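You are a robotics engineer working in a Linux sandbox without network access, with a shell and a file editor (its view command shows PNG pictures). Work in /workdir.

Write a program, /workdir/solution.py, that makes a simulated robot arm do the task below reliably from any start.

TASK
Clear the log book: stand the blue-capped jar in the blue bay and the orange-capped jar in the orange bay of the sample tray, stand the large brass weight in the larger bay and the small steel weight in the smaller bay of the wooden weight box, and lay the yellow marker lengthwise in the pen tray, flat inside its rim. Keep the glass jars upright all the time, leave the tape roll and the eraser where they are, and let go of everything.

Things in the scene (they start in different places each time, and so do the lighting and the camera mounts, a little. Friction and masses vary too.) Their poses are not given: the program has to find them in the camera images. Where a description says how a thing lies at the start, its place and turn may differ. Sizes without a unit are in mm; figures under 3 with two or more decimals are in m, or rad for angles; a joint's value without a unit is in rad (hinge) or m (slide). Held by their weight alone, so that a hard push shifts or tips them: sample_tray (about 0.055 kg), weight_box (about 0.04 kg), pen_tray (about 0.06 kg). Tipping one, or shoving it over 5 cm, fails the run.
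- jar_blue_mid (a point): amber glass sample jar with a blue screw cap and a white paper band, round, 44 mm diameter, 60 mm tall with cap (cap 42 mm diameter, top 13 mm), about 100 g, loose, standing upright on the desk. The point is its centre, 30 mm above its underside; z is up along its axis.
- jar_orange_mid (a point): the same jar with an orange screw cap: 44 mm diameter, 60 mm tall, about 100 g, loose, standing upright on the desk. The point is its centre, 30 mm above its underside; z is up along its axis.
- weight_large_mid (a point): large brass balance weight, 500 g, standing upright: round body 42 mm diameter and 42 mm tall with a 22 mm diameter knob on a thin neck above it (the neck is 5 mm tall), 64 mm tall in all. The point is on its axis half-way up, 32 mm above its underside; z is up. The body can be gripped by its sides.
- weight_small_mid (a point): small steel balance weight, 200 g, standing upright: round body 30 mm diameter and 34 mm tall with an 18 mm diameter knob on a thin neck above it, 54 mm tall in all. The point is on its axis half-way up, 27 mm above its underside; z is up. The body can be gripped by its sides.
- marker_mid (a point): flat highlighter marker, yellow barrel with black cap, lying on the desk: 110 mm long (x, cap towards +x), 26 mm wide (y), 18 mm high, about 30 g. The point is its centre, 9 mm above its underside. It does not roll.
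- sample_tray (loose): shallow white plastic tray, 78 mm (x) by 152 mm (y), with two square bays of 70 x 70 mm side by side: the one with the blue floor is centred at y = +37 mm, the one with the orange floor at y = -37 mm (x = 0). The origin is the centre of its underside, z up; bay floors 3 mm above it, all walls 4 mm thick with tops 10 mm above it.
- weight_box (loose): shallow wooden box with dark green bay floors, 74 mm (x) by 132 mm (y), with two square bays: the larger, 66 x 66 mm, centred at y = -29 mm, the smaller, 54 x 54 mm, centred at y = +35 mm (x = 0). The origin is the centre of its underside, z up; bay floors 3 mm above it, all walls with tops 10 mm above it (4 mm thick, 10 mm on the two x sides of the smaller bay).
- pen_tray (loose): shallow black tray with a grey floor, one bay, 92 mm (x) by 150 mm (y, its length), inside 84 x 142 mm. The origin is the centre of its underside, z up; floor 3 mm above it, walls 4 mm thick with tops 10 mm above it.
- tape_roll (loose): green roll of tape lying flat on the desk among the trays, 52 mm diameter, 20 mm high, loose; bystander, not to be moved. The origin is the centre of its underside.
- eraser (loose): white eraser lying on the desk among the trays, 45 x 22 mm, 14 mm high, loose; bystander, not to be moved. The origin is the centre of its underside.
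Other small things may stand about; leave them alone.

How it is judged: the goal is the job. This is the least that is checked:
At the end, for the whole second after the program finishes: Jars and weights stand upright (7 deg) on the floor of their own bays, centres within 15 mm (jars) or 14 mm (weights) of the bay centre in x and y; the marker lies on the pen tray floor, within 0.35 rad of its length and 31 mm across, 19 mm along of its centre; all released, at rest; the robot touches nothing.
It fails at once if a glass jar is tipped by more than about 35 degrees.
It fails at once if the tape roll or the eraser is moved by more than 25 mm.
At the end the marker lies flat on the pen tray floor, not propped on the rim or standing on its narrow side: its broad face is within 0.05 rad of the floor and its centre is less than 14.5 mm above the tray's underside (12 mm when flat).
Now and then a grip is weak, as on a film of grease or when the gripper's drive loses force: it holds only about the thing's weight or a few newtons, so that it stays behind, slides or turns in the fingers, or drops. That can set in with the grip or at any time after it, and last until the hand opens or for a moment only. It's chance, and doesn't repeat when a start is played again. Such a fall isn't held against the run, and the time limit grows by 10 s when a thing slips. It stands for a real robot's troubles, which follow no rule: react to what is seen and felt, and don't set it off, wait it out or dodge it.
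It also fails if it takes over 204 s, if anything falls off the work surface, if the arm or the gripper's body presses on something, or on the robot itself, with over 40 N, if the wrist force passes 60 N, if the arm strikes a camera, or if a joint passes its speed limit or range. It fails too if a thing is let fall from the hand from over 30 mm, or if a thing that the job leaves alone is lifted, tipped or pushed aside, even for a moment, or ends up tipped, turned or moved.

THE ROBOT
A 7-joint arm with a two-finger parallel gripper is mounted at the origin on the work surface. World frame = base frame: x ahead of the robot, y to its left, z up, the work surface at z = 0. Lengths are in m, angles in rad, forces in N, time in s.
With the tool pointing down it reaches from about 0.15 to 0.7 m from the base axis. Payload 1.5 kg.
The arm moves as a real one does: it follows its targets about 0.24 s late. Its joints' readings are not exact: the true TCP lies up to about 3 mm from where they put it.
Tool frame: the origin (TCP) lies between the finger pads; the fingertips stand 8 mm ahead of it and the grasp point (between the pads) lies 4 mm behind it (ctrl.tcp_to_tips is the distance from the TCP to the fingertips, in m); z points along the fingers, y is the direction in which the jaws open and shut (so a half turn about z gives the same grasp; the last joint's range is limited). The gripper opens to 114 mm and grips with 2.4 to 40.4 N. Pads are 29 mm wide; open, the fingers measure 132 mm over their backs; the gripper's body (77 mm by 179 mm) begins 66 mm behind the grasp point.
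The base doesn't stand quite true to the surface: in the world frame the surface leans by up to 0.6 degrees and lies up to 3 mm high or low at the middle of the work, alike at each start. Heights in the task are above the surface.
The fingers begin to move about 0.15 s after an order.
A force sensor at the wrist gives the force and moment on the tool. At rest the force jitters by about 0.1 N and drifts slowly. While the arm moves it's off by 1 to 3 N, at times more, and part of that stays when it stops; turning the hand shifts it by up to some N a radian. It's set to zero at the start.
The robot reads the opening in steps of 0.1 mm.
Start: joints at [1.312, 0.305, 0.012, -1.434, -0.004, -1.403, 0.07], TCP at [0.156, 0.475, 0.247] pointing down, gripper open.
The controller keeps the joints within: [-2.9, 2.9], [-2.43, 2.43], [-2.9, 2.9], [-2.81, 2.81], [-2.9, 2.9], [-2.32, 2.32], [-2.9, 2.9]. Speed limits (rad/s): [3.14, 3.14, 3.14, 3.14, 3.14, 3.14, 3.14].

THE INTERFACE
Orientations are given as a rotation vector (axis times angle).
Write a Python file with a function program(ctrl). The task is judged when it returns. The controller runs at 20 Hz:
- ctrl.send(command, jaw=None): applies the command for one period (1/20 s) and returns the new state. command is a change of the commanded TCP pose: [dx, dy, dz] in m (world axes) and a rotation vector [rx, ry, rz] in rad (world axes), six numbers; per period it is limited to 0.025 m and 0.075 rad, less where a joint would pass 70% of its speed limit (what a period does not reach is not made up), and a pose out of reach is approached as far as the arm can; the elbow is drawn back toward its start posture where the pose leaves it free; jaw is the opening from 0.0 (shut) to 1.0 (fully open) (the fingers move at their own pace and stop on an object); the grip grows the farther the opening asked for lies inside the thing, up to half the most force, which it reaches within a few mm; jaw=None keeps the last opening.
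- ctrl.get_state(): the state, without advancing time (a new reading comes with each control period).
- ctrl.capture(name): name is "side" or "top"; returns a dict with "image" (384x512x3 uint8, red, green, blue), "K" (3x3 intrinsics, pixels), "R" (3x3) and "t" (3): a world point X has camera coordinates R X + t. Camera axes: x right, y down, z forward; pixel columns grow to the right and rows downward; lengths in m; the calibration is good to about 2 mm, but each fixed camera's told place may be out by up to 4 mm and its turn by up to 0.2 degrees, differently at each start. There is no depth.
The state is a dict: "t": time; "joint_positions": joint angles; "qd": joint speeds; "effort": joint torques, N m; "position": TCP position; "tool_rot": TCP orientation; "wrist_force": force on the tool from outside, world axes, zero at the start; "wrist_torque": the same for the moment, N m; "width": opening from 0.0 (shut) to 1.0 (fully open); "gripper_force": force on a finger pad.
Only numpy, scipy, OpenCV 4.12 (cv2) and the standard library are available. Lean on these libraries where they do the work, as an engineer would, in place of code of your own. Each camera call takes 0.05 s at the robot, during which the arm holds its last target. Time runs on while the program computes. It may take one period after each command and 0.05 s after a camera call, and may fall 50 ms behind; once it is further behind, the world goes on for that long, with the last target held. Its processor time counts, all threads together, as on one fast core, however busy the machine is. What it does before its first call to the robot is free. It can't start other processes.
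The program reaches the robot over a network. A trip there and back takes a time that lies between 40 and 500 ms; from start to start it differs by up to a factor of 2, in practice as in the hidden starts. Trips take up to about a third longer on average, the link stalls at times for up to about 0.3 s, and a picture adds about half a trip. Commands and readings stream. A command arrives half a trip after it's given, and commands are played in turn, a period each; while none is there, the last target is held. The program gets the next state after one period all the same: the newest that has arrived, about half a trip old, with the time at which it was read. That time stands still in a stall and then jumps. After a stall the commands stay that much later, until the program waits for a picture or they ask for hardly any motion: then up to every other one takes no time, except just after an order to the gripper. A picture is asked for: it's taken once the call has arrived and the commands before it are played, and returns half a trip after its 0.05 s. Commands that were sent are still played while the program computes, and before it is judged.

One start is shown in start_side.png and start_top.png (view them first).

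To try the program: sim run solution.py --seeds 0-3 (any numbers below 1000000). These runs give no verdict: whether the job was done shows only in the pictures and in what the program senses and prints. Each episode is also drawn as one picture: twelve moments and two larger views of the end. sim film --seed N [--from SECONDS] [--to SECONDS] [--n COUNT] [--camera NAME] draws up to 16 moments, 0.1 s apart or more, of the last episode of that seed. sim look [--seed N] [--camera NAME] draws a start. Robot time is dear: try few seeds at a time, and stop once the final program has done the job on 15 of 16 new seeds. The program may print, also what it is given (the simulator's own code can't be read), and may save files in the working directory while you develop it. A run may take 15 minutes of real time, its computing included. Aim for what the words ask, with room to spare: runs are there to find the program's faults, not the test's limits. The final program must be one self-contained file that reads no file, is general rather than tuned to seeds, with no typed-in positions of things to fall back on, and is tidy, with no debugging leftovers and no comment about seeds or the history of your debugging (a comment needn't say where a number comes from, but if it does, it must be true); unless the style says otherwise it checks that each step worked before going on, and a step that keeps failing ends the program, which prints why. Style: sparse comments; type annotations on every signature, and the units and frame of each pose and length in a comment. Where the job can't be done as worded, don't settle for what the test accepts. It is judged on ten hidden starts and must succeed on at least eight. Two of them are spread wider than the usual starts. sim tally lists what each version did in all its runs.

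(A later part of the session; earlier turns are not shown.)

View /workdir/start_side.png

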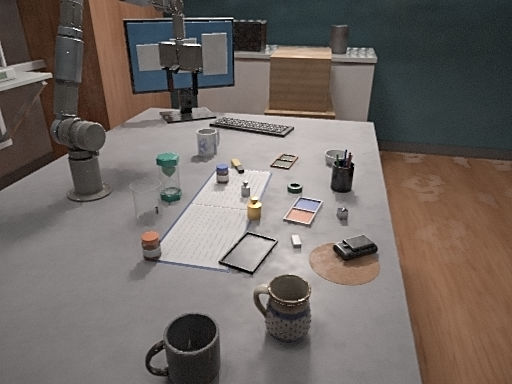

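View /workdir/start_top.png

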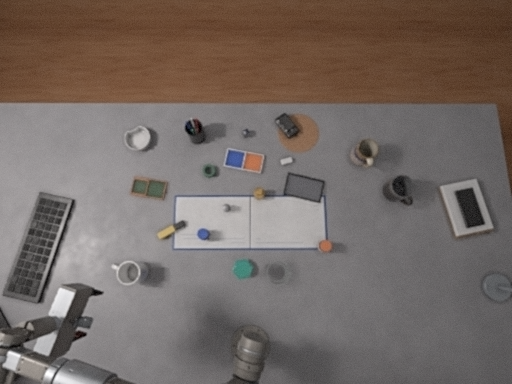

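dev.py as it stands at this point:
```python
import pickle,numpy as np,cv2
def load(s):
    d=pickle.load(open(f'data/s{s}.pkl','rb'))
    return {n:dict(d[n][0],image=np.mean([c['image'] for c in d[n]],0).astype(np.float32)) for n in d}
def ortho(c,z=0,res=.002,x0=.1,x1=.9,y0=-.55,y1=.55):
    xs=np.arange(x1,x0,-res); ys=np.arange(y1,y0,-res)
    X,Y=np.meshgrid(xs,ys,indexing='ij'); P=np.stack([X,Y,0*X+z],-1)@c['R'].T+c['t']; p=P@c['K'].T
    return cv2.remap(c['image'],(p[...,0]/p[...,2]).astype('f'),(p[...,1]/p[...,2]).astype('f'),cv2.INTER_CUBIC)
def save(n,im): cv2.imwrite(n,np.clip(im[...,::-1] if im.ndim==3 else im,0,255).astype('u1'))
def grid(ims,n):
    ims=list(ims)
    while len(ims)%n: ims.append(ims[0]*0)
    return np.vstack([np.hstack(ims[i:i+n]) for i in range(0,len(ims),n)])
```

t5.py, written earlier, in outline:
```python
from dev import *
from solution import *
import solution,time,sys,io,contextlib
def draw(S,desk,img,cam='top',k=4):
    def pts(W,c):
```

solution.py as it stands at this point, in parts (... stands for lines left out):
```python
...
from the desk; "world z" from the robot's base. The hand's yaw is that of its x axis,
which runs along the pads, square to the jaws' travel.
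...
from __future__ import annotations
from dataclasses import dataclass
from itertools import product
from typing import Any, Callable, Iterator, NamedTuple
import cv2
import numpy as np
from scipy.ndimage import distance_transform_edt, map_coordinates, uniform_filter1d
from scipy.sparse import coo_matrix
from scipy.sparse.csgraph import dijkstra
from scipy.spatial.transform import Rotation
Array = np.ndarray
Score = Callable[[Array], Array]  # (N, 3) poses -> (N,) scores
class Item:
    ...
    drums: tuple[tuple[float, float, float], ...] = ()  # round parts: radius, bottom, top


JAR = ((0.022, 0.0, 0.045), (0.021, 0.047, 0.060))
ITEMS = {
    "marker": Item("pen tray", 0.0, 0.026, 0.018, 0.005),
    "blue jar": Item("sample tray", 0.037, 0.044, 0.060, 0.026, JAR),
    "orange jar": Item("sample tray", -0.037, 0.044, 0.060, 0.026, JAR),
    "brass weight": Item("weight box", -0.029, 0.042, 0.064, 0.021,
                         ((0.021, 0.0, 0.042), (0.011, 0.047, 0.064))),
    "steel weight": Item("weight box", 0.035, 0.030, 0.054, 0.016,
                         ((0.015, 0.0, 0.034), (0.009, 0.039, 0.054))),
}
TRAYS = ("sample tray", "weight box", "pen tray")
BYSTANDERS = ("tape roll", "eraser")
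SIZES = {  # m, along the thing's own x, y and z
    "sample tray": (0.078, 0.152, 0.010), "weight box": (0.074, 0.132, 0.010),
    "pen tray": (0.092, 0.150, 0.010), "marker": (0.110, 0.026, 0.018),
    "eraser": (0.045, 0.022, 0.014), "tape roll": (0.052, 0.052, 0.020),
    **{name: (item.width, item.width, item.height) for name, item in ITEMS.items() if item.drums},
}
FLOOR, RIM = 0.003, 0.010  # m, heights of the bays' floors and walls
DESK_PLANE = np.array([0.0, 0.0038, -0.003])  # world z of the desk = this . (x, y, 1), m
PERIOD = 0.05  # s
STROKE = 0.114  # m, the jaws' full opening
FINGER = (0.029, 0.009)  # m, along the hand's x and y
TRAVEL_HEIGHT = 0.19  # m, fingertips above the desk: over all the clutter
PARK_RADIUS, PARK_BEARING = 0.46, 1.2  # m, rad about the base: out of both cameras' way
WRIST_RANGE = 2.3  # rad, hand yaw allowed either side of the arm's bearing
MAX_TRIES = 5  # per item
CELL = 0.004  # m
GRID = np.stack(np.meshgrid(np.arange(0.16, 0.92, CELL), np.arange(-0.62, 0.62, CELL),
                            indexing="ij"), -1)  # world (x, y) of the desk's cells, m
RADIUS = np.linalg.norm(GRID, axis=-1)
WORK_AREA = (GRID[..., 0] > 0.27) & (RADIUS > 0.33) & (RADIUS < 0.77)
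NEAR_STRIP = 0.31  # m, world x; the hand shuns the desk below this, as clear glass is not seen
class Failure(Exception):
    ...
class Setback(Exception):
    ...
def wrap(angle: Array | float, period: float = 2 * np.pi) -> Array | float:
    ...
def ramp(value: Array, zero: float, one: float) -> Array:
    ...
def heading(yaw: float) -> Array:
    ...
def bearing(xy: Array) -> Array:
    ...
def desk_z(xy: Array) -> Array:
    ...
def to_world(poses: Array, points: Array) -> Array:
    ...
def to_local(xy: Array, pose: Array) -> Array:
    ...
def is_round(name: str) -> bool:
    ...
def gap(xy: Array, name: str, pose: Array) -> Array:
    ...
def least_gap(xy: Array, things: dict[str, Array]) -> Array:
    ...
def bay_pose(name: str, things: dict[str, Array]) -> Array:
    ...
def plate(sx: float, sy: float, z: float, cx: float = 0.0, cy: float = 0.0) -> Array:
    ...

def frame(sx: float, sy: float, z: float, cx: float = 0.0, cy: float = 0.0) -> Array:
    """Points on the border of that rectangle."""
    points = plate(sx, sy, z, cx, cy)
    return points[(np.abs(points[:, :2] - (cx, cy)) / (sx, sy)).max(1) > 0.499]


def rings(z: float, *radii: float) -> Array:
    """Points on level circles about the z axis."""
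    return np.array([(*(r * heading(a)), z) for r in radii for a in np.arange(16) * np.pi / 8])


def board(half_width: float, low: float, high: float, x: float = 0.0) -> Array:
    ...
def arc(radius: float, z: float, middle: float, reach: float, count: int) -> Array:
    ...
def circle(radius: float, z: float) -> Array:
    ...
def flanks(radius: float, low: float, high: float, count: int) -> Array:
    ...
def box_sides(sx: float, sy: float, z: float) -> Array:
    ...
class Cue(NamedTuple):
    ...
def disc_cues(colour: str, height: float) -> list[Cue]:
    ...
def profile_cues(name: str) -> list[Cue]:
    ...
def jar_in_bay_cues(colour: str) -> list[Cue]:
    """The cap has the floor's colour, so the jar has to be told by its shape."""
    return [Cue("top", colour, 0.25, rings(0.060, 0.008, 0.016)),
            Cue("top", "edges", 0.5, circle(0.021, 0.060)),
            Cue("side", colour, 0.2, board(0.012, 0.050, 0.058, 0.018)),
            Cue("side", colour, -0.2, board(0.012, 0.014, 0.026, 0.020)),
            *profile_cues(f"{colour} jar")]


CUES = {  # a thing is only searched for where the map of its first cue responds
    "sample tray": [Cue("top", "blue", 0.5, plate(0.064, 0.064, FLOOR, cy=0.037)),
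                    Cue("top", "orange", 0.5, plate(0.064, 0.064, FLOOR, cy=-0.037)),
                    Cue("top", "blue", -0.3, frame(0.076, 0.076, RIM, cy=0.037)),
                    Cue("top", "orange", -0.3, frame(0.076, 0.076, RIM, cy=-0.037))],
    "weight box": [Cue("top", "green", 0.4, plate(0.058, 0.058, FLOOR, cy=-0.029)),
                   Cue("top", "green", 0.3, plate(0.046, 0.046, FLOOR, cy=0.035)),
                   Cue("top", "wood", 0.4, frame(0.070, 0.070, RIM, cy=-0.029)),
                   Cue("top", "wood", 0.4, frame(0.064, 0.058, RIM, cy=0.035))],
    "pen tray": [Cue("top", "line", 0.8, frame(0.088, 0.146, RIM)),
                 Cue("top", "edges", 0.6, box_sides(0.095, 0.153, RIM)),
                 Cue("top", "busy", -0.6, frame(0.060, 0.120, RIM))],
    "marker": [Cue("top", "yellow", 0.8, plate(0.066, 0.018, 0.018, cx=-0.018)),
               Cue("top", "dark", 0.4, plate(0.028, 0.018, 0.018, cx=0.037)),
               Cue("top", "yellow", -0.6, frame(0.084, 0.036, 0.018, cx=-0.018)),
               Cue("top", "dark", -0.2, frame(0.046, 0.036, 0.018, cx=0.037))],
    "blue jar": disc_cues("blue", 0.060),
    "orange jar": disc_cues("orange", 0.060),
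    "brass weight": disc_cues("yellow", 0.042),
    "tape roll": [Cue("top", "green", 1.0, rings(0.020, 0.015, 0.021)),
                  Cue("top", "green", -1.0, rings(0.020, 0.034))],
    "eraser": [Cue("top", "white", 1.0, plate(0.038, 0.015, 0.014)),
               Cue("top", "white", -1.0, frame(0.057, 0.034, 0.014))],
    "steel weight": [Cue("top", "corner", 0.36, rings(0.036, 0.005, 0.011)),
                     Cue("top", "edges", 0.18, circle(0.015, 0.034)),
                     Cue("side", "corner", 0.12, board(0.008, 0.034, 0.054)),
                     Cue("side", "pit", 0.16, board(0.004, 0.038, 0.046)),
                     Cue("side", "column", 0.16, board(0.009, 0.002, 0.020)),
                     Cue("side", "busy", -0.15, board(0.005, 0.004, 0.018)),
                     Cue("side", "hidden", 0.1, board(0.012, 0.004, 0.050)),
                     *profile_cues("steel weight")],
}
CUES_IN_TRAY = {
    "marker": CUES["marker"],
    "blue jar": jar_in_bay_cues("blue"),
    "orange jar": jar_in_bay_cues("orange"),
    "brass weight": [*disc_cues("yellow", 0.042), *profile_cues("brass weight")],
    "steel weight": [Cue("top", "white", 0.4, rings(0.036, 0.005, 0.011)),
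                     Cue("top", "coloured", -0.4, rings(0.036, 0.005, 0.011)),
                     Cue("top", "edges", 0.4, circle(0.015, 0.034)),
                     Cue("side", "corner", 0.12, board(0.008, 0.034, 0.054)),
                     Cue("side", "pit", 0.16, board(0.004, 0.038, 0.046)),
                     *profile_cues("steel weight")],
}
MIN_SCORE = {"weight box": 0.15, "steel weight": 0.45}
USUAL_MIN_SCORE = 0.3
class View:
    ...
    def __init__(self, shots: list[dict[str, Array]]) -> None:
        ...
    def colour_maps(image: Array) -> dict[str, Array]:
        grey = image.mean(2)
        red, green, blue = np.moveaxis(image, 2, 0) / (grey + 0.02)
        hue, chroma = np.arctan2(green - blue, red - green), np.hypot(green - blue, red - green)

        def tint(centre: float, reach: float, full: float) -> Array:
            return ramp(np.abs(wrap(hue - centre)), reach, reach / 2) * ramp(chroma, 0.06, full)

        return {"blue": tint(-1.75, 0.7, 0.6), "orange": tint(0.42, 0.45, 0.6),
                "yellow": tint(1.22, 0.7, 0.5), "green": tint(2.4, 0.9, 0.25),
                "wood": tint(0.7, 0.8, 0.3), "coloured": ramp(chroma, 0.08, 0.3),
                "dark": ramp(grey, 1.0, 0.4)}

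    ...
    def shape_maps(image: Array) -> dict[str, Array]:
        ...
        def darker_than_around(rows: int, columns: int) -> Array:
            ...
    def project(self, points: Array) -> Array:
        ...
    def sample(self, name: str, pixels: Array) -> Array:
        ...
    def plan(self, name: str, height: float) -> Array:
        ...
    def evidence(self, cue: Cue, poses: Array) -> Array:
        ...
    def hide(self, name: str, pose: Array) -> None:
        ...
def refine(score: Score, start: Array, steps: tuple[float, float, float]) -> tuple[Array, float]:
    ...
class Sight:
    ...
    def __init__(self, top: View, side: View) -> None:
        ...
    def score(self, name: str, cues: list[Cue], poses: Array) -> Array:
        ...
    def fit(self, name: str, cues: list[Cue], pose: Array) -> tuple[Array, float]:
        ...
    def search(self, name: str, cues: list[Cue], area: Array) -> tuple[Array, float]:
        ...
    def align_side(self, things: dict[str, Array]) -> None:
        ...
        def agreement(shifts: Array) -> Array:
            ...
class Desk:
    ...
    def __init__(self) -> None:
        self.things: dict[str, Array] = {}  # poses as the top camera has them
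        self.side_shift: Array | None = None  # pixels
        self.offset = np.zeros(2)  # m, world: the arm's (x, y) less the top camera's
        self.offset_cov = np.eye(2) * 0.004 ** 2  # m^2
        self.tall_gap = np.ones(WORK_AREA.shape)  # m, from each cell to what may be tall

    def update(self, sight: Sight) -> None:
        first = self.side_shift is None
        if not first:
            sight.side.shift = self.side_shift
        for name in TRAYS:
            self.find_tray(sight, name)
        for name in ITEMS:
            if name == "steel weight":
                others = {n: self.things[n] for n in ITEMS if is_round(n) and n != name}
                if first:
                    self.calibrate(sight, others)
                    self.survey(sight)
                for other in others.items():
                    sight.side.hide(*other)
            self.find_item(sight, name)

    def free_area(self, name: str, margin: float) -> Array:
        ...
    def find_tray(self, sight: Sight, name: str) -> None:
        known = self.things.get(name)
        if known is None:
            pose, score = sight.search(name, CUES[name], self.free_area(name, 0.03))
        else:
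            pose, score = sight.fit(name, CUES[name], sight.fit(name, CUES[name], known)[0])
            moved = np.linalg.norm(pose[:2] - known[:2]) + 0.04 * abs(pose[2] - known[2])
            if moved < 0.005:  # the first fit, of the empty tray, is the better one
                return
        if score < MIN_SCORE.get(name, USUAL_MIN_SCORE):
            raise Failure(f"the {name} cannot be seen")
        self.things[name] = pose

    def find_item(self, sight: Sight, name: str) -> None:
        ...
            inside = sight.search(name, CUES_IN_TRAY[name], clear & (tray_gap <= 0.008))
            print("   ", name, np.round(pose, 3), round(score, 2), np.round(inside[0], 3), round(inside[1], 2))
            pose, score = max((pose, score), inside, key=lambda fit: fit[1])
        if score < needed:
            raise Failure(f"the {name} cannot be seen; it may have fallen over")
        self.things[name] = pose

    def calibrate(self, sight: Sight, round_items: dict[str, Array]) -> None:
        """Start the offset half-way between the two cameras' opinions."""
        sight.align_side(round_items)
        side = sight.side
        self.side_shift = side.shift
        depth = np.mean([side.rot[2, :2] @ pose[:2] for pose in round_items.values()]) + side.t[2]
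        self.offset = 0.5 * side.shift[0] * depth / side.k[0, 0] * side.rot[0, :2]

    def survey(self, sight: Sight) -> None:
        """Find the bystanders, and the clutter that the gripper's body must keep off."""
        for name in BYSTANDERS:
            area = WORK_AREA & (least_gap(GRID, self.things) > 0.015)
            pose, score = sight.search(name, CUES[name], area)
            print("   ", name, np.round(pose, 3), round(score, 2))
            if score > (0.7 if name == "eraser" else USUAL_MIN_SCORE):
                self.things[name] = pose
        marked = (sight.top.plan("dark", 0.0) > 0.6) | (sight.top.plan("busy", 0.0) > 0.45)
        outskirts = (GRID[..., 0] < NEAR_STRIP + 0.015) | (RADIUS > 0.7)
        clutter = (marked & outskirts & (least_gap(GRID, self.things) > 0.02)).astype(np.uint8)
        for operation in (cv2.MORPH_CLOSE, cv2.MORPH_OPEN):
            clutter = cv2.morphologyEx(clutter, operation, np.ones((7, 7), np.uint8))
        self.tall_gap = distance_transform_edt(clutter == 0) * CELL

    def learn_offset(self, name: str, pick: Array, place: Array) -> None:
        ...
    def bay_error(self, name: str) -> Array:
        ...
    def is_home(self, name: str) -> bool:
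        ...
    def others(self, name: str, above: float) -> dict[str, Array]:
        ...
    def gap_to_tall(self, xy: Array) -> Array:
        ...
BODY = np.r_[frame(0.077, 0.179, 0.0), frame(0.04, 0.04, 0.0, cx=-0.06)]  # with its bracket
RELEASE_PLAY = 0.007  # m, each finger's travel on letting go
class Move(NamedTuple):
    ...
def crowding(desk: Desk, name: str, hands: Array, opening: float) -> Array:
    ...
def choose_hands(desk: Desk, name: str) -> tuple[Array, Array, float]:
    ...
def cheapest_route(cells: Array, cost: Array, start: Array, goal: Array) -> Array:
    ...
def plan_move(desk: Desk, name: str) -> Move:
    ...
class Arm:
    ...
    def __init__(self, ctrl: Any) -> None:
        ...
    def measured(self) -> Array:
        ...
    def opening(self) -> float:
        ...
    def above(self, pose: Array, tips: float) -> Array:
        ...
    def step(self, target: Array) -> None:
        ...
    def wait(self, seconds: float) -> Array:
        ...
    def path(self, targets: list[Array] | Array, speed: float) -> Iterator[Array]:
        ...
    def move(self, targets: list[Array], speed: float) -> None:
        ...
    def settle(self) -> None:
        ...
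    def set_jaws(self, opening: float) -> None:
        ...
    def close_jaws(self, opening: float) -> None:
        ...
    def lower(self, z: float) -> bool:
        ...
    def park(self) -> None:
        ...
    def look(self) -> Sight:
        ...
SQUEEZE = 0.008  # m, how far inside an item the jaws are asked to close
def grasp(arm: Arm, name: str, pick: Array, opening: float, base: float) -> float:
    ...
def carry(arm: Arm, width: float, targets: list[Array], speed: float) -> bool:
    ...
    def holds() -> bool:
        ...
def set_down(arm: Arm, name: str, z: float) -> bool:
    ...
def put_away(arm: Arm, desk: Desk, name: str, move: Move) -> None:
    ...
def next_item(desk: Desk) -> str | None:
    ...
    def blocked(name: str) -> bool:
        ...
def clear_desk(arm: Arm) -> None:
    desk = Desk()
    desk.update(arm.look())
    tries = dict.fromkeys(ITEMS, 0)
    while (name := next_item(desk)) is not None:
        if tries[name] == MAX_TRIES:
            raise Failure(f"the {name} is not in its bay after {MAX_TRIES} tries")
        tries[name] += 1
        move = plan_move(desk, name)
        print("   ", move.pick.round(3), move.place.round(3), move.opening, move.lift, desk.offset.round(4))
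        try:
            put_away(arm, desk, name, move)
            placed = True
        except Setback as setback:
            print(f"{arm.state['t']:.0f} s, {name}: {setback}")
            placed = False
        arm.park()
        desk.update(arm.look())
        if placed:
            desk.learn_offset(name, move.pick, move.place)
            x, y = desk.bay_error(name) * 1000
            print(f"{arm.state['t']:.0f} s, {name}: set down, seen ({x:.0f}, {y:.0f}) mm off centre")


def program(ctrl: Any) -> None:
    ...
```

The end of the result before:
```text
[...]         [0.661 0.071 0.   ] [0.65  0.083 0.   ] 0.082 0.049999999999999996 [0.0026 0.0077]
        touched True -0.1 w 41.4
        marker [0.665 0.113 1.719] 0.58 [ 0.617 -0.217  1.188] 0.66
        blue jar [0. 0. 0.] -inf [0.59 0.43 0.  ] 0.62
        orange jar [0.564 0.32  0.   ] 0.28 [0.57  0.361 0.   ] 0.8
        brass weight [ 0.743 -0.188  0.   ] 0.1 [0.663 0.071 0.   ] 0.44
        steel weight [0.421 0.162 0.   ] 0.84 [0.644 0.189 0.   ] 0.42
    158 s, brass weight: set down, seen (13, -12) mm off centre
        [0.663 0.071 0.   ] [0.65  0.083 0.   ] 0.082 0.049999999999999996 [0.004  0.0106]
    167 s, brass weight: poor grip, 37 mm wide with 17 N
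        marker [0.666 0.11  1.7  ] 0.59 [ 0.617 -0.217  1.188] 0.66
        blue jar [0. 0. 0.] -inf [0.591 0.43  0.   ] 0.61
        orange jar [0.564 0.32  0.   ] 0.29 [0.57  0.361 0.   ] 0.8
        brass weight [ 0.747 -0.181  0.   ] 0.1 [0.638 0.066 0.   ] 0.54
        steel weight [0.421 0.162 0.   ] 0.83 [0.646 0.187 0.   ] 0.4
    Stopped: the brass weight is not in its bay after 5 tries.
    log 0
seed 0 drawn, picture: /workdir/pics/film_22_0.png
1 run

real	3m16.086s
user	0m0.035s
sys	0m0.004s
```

```bash
cd /workdir; cat > t6.py <<'E'
from dev import *
import sys
log,sh=pickle.load(open(f'runs/r{sys.argv[1]}.pkl','rb'))
def look(i): return [dict(sh[4*i+k],image=(sh[4*i+k]['image']/2+sh[4*i+k+1]['image']/2).astype('f')) for k in (0,2)]
ims=[]
for i,P in ((0,(.6,.38)),(2,(.6,.38)),(3,(.6,.38)),(0,(.65,.12)),(4,(.65,.12)),(5,(.65,.12)),(6,(.65,.12)),(8,(.65,.12))):
    for c in look(i):
        q=c['K']@(c['R']@np.r_[P,.02]+c['t']); ims.append(cv2.resize(cv2.getRectSubPix(c['image'],(56,44),tuple(q[:2]/q[2])),None,fx=7,fy=7,interpolation=cv2.INTER_CUBIC))
save('m.png',grid(ims,4))
E
python3 t6.py 0
```

View /workdir/m.png

View /workdir/pics/film_22_0.png

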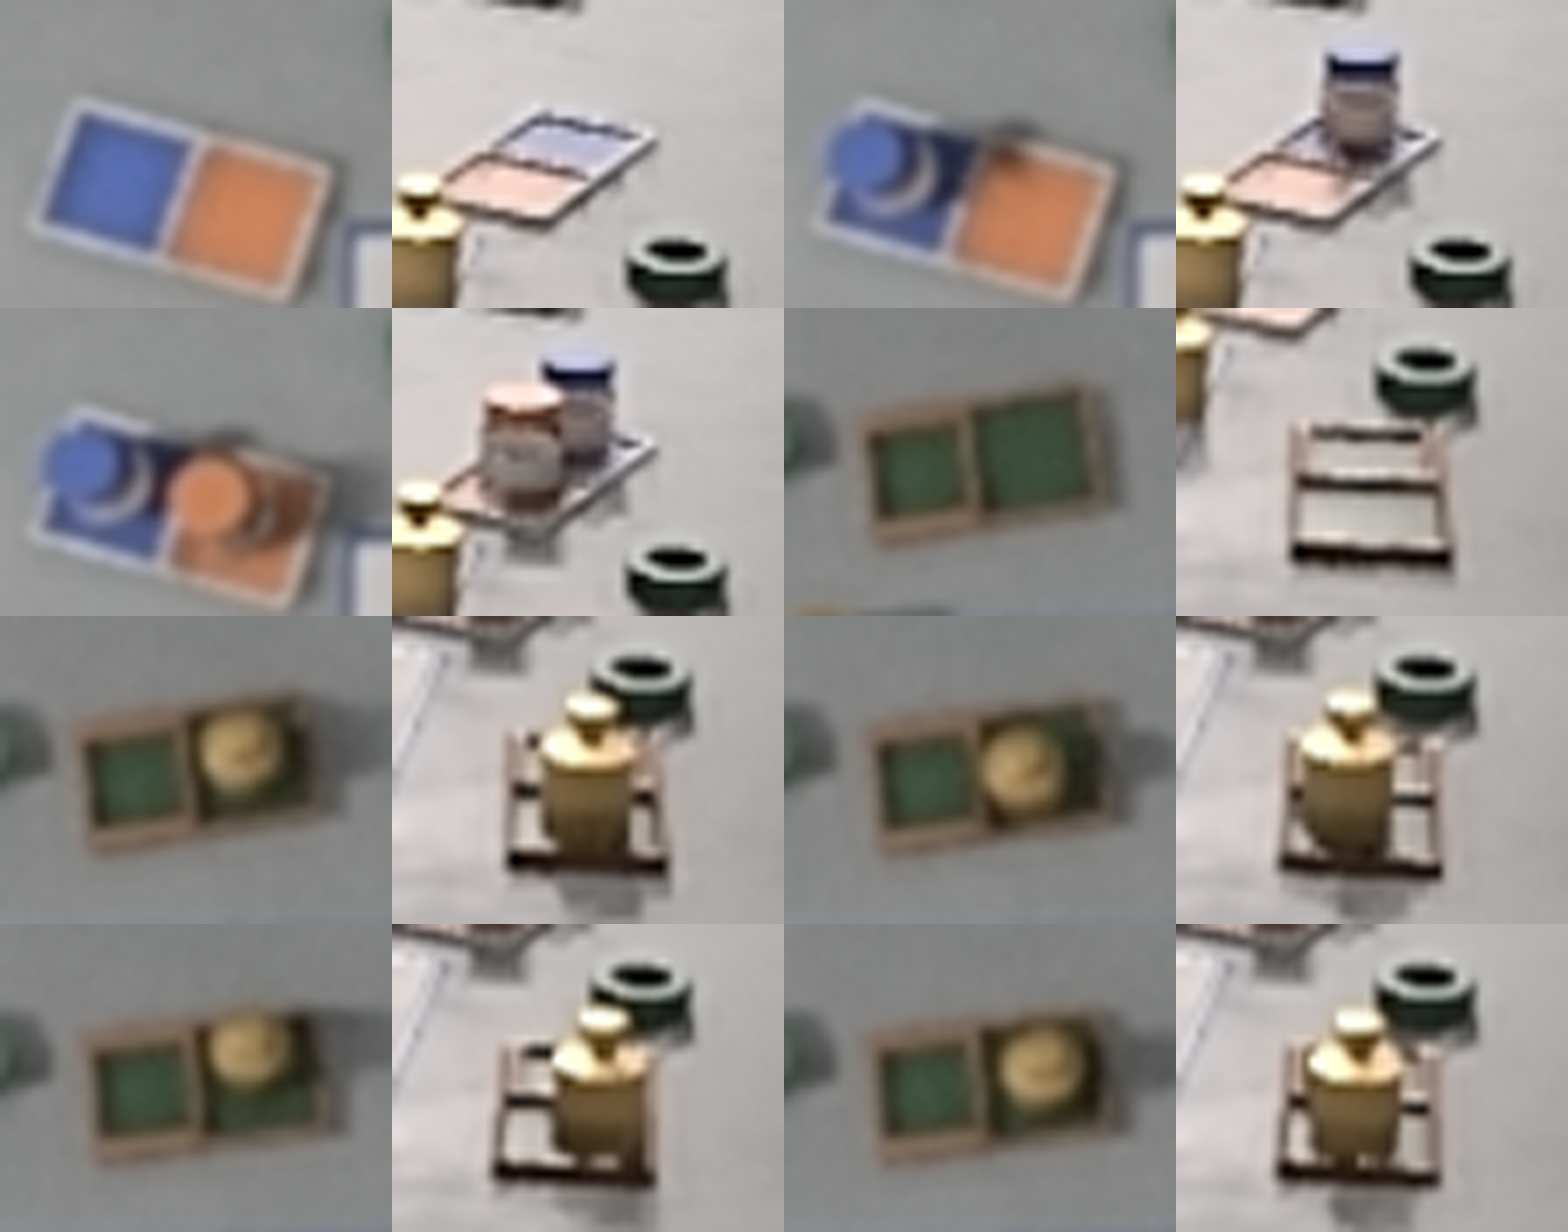

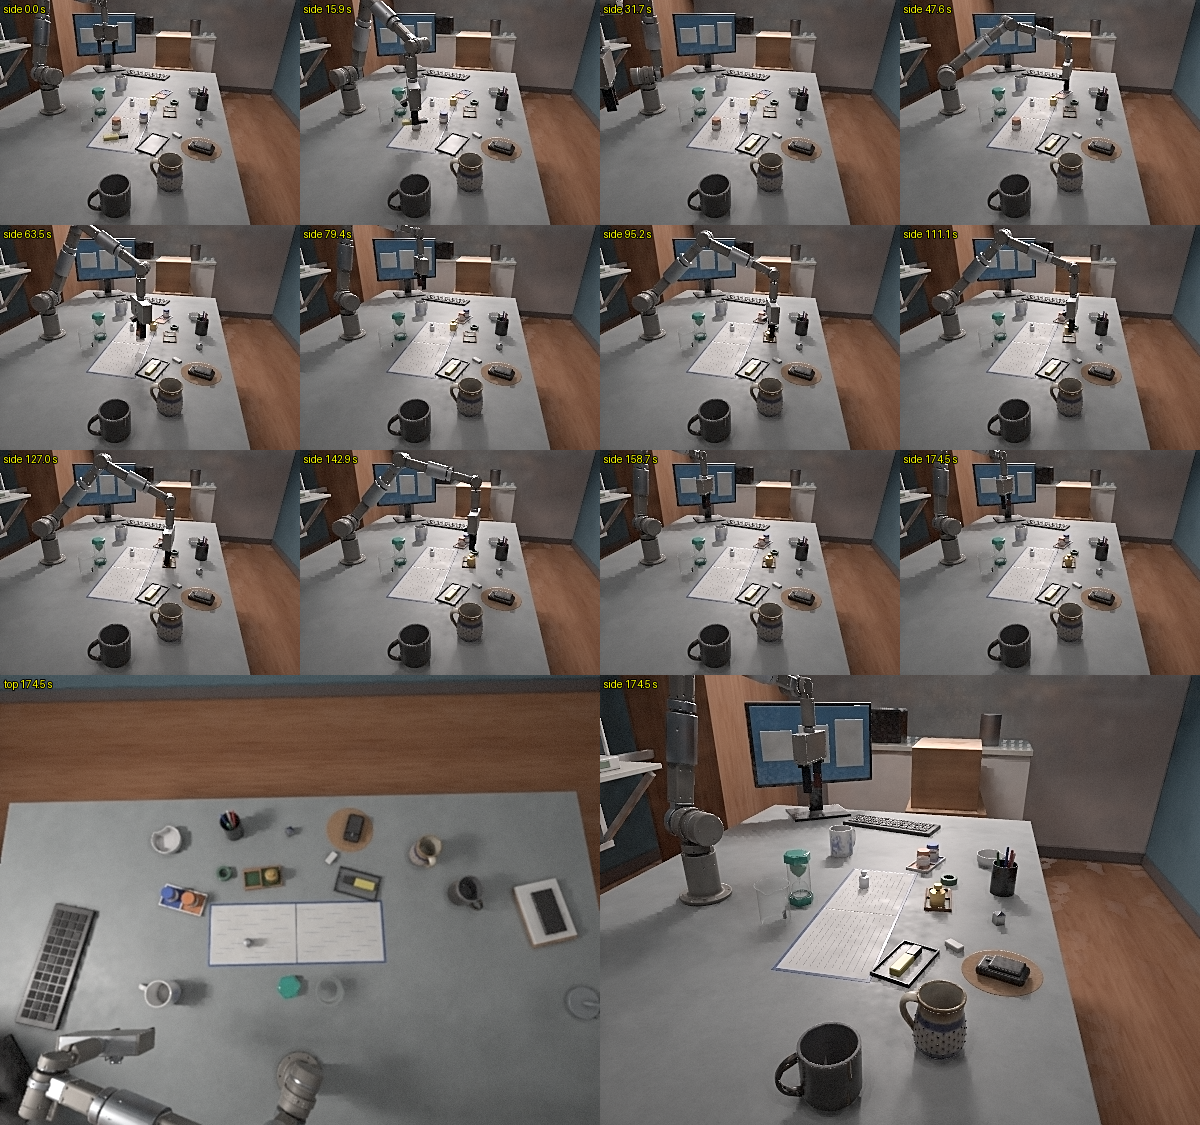

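```bash
cd /workdir; cat > ed.py <<'E'
s=open('solution.py').read()
def rep(a,b):
    global s
    assert s.count(a)==1,(s.count(a),a)
    s=s.replace(a,b)
def between(a,b,new):
    global s
    i=s.index(a); j=s.index(b,i); s=s[:i]+new+s[j:]
def done(): open('solution.py','w').write(s)
E
python3 - <<'E'
from ed import *
rep('''"yellow": tint(1.22, 0.7, 0.5), "green": tint(2.4, 0.9, 0.25),
                "wood": tint(0.7, 0.8, 0.3), "coloured": ramp(chroma, 0.08, 0.3),
                "dark": ramp(grey, 1.0, 0.4)}''','''"yellow": tint(1.22, 0.7, 0.5) * ramp(grey, 0.6, 0.85),  # wood and green blur to a dark yellow
                "green": tint(2.4, 0.9, 0.25), "wood": tint(0.7, 0.8, 0.3),
                "coloured": ramp(chroma, 0.08, 0.3), "dark": ramp(grey, 1.0, 0.4)}''')
rep('''    "brass weight": [*disc_cues("yellow", 0.042), *profile_cues("brass weight")],
''','''    "brass weight": [Cue("top", "yellow", 0.5, rings(0.042, 0.008, 0.016)),
                     Cue("top", "edges", 0.4, circle(0.021, 0.040)),
                     *profile_cues("brass weight")],
''')
rep('''    "brass weight": disc_cues("yellow", 0.042),''','''    "brass weight": [Cue("top", "brass", 1.0, rings(0.042, 0.008, 0.017)),
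                     Cue("top", "brass", -1.0, rings(0.042, 0.027))],''') if 0 else None
between('    def update(self, sight','    def calibrate(','''    def survey(self, sight: Sight) -> None:
        """Find everything on the first look."""
        for name in TRAYS:
            self.find(sight, name, WORK_AREA & (least_gap(GRID, self.things) > 0.03))
            spots = sight.top.project(to_world(self.things[name][None], rim_band(name)))
            self.prints[name] = sight.top.sample("edges", spots)
        for name in COLOURED:
            self.find(sight, name, self.room_for(name))
        self.calibrate(sight)
        self.find_clutter(sight)
        self.hide_round_items(sight)
        self.find(sight, "steel weight", self.room_for("steel weight"))

    def update(self, sight: Sight, handled: str) -> None:
        """Find the trays and items again after one item was handled."""
        sight.side.shift = self.side_shift
        for name in TRAYS:
            self.track_tray(sight, name)
        for name in ITEMS:
            if name not in COLOURED:
                self.hide_round_items(sight)
            self.track_item(sight, name, name == handled)

    def room_for(self, name: str) -> Array:
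        """Cells of the work area where a thing's centre could be, outside the trays."""
        return WORK_AREA & (least_gap(GRID, self.others(name, 0.0)) > SIZES[name][1] / 2 - 0.005)

    def hide_round_items(self, sight: Sight) -> None:
        for name in filter(is_round, COLOURED):
            sight.side.hide(name, self.things[name])

    def find(self, sight: Sight, name: str, area: Array) -> None:
        pose, score = sight.search(name, CUES[name], area)
        if score < MIN_SCORE.get(name, USUAL_MIN_SCORE):
            raise Failure(f"the {name} cannot be seen")
        self.things[name] = pose

    def track_tray(self, sight: Sight, name: str) -> None:
        """Follow a tray by matching its rim to the way it looked at first."""
        band, known = rim_band(name), self.things[name]

        def likeness(poses: Array) -> Array:
            edges = sight.top.sample("edges", sight.top.project(to_world(poses, band)))
            return -np.linalg.norm(edges - self.prints[name], axis=-1).mean(1)

        pose, score = refine(likeness, known, (0.004, 0.004, 0.06))
        print("   ", name, np.round((pose - known) * 1000, 1), round(score, 2), likeness(known[None]).round(2))
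        if score > likeness(known[None])[0] + 0.02:
            self.things[name] = pose

    def track_item(self, sight: Sight, name: str, handled: bool) -> None:
        """Find an item again: where it was, if it was left alone, or else anywhere."""
        known, needed = self.things[name], MIN_SCORE.get(name, USUAL_MIN_SCORE)
        if not handled:
            cues = CUES_IN_TRAY if self.in_own_tray(name, known[:2]) else CUES
            pose, score = sight.fit(name, cues[name], known)
            if score > 0.7 * self.scores.get(name, needed / 0.7):
                if np.linalg.norm(pose[:2] - known[:2]) > 0.008:
                    self.things[name] = pose
                return
        solid = {n: pose for n, pose in self.others(name, RIM).items()}
        clear = WORK_AREA & (least_gap(GRID, solid) > SIZES[name][1] / 2 - 0.006)
        inside = self.in_own_tray(name, GRID)
        fits = [sight.search(name, CUES[name], clear & ~inside),
                sight.search(name, CUES_IN_TRAY[name], clear & inside)]
        print("   ", name, [(np.round(p, 3), round(q, 2)) for p, q in fits])
        pose, score = max(fits, key=lambda fit: fit[1])
        if score < needed:
            raise Failure(f"the {name} cannot be seen; it may have fallen over")
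        self.things[name], self.scores[name] = pose, score

    def in_own_tray(self, name: str, xy: Array) -> Array:
        return gap(xy, ITEMS[name].tray, self.things[ITEMS[name].tray]) < 0.012

''')
rep('''    def calibrate(self, sight: Sight, round_items: dict[str, Array]) -> None:
        """Start the offset half-way between the two cameras' opinions."""
''','''    def calibrate(self, sight: Sight) -> None:
        """Start the offset half-way between the two cameras' opinions."""
        round_items = {name: self.things[name] for name in filter(is_round, COLOURED)}
''')
rep('''    def survey(self, sight: Sight) -> None:
        """Find the bystanders''','''    def find_clutter(self, sight: Sight) -> None:
        """Find the bystanders''')
rep('''            area = WORK_AREA & (least_gap(GRID, self.things) > 0.015)
            pose, score = sight.search(name, CUES[name], area)
            print("   ", name, np.round(pose, 3), round(score, 2))
''','''            pose, score = sight.search(name, CUES[name], self.room_for(name))
''')
rep('''        self.side_shift: Array | None = None  # pixels
''','''        self.scores: dict[str, float] = {}  # how well each item matched when it was found
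        self.prints: dict[str, Array] = {}  # the edges along each empty tray's rim
        self.side_shift = np.zeros(2)  # pixels
''')
rep('''            raise Failure(f"the {name} cannot be seen")
        self.things[name] = pose
''','''            raise Failure(f"the {name} cannot be seen")
        self.things[name], self.scores[name] = pose, score
''')
rep('0.7 * self.scores.get(name, needed / 0.7)','0.7 * self.scores[name]')
rep('''        solid = {n: pose for n, pose in self.others(name, RIM).items()}
        clear = WORK_AREA & (least_gap(GRID, solid) >''','''        clear = WORK_AREA & (least_gap(GRID, self.others(name, RIM)) >''')
rep('''BYSTANDERS = (''','''COLOURED = ("marker", "blue jar", "orange jar", "brass weight")
BYSTANDERS = (''')
rep('''def rings(z''','''def rim_band(tray: str) -> Array:
    """Points on and beside a tray's outer walls."""
    sx, sy, _ = SIZES[tray]
    return np.concatenate([frame(sx + more, sy + more, RIM) for more in (-0.012, -0.004, 0.004)])


def rings(z''')
rep('''    desk.update(arm.look())
    tries''','''    desk.survey(arm.look())
    tries''')
rep('desk.update(arm.look())','desk.update(arm.look(), name)')
done()
E
sed -i 's/D.update(S)/D.survey(S)/' t5.py
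cat > t7.py <<'E'
from dev import *
from solution import *
import sys,time
from t5 import draw
log,sh=pickle.load(open(f'runs/r{sys.argv[1]}.pkl','rb')); seq=sys.argv[2] if len(sys.argv)>2 else 'mborsssssss'
N=dict(m='marker',b='blue jar',o='orange jar',r='brass weight',s='steel weight')
look=lambda i:Sight(View(sh[4*i:4*i+2]),View(sh[4*i+2:4*i+4]))
D=Desk(); D.survey(look(0)); ims=[]
for i in range(1,len(sh)//4):
    t=time.process_time(); n=N[seq[i-1]]; S=look(i); D.update(S,n); print(n,np.round(D.bay_error(n)*1000,1),round(time.process_time()-t,2))
    for k,cam in((0,'top'),(2,'side')):
        im,_=draw(S,D,sh[4*i+k]['image']/2+sh[4*i+k+1]['image']/2,cam,7)
        ims.append(cv2.getRectSubPix(im,(380,300),tuple(getattr(S,cam).project(np.r_[D.things[n][:2],.02])*7)))
save('m.png',grid(ims,4))
E
export OMP_NUM_THREADS=1; python3 t7.py 0 mborrrrr;  python3 t5.py $(seq 0 19) | cut -c1-70
```

View /workdir/m.png

```text
    sample tray [0. 0. 0.] -0.04 [-0.04]
    weight box [0. 0. 0.] -0.08 [-0.08]
    pen tray [0. 0. 0.] -0.09 [-0.09]
    marker [(array([0.622, 0.139, 5.025]), 0.27), (array([ 0.62 , -0.22 ,  1.269]), 0.8)]
marker [-1.8  3.4] 0.19
    sample tray [0. 0. 0.] -0.2 [-0.2]
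    weight box [0. 0. 0.] -0.07 [-0.07]
    pen tray [0. 0. 0.] -0.1 [-0.1]
    blue jar [(array([0., 0., 0.]), -inf), (array([0.59 , 0.421, 0.   ]), 0.76)]
blue jar [ 3.6 -5.3] 0.15
    sample tray [0. 0. 0.] -0.28 [-0.28]
    weight box [0. 0. 0.] -0.08 [-0.08]
    pen tray [0. 0. 0.] -0.09 [-0.09]
    orange jar [(array([ 0.741, -0.195,  0.   ]), 0.18), (array([0.57 , 0.361, 0.   ]), 0.79)]
orange jar [1.7 5.1] 0.16
    sample tray [0. 0. 0.] -0.28 [-0.28]
    weight box [0.5 0.  7.5] -0.15 [-0.15]
    pen tray [0. 0. 0.] -0.1 [-0.1]
    brass weight [(array([0., 0., 0.]), -inf), (array([0.655, 0.097, 0.   ]), 0.66)]
brass weight [-0.6  7. ] 0.15
    sample tray [0. 0. 0.] -0.28 [-0.28]
    weight box [ -2.5  -4.5 -30. ] -0.2 [-0.3]
    pen tray [-0.5  0.   0. ] -0.1 [-0.1]
    brass weight [(array([ 0.764, -0.147,  0.   ]), 0.1), (array([0.644, 0.097, 0.   ]), 0.64)]
brass weight [-7.2 12.6] 0.15
    sample tray [0. 0. 0.] -0.29 [-0.29]
    weight box [1.  0.5 7.5] -0.24 [-0.25]
    pen tray [0. 0. 0.] -0.09 [-0.09]
    brass weight [(array([0., 0., 0.]), -inf), (array([0.66, 0.09, 0.  ]), 0.68)]
brass weight [7.8 2.9] 0.15
    sample tray [0. 0. 0.] -0.28 [-0.28]
    weight box [-0.5  0.  -7.5] -0.22 [-0.22]
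    pen tray [0. 0. 0.] -0.09 [-0.09]
    brass weight [(array([0., 0., 0.]), -inf), (array([0.65 , 0.094, 0.   ]), 0.65)]
brass weight [-1.7  8.3] 0.15
    sample tray [0. 0. 0.] -0.29 [-0.29]
    weight box [-0.5  0.   0. ] -0.21 [-0.22]
    pen tray [0. 0. 0.] -0.1 [-0.1]
    brass weight [(array([ 0.762, -0.146,  0.   ]), 0.1), (array([0.649, 0.087, 0.   ]), 0.74)]
brass weight [-4.2  1.8] 0.15
['sample tray', 'weight box', 'pen tray', 'pen tray2', 'marker', 'blue
0 0.62 0.81 0.73 0.25 0.77 0.71 0.64 0.45 0.7 0.9 0.83 0.42 2.3 [(78, 
1 0.62 0.78 0.51 0.19 0.71 0.64 0.67 0.5 0.73 0.91 0.92 0.47 2.2 [(78,
2 0.66 0.76 0.66 0.27 0.78 0.73 0.55 0.52 0.74 0.98 0.72 0.49 2.2 [(32
3 0.67 0.65 0.69 0.31 0.8 0.64 0.66 0.44 0.77 0.81 0.77 0.4 2.2 [(32, 
4 0.65 0.71 0.61 0.23 0.74 0.6 0.69 0.5 0.71 0.82 0.69 0.44 2.3 [(32, 
5 0.59 0.7 0.62 0.25 0.75 0.68 0.68 0.44 0.82 0.92 0.73 0.39 2.1 [(32,
Traceback (most recent call last):
  File "/workdir/t5.py", line 24, in <module>
    with contextlib.redirect_stdout(io.StringIO()): D.survey(S)
                                                    ~~~~~~~~^^^
  File "/workdir/solution.py", line 438, in survey
    self.find(sight, name, self.room_for(name))
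    ~~~~~~~~~^^^^^^^^^^^^^^^^^^^^^^^^^^^^^^^^^^
  File "/workdir/solution.py", line 465, in find
    raise Failure(f"the {name} cannot be seen")
solution.Failure: the brass weight cannot be seen
```

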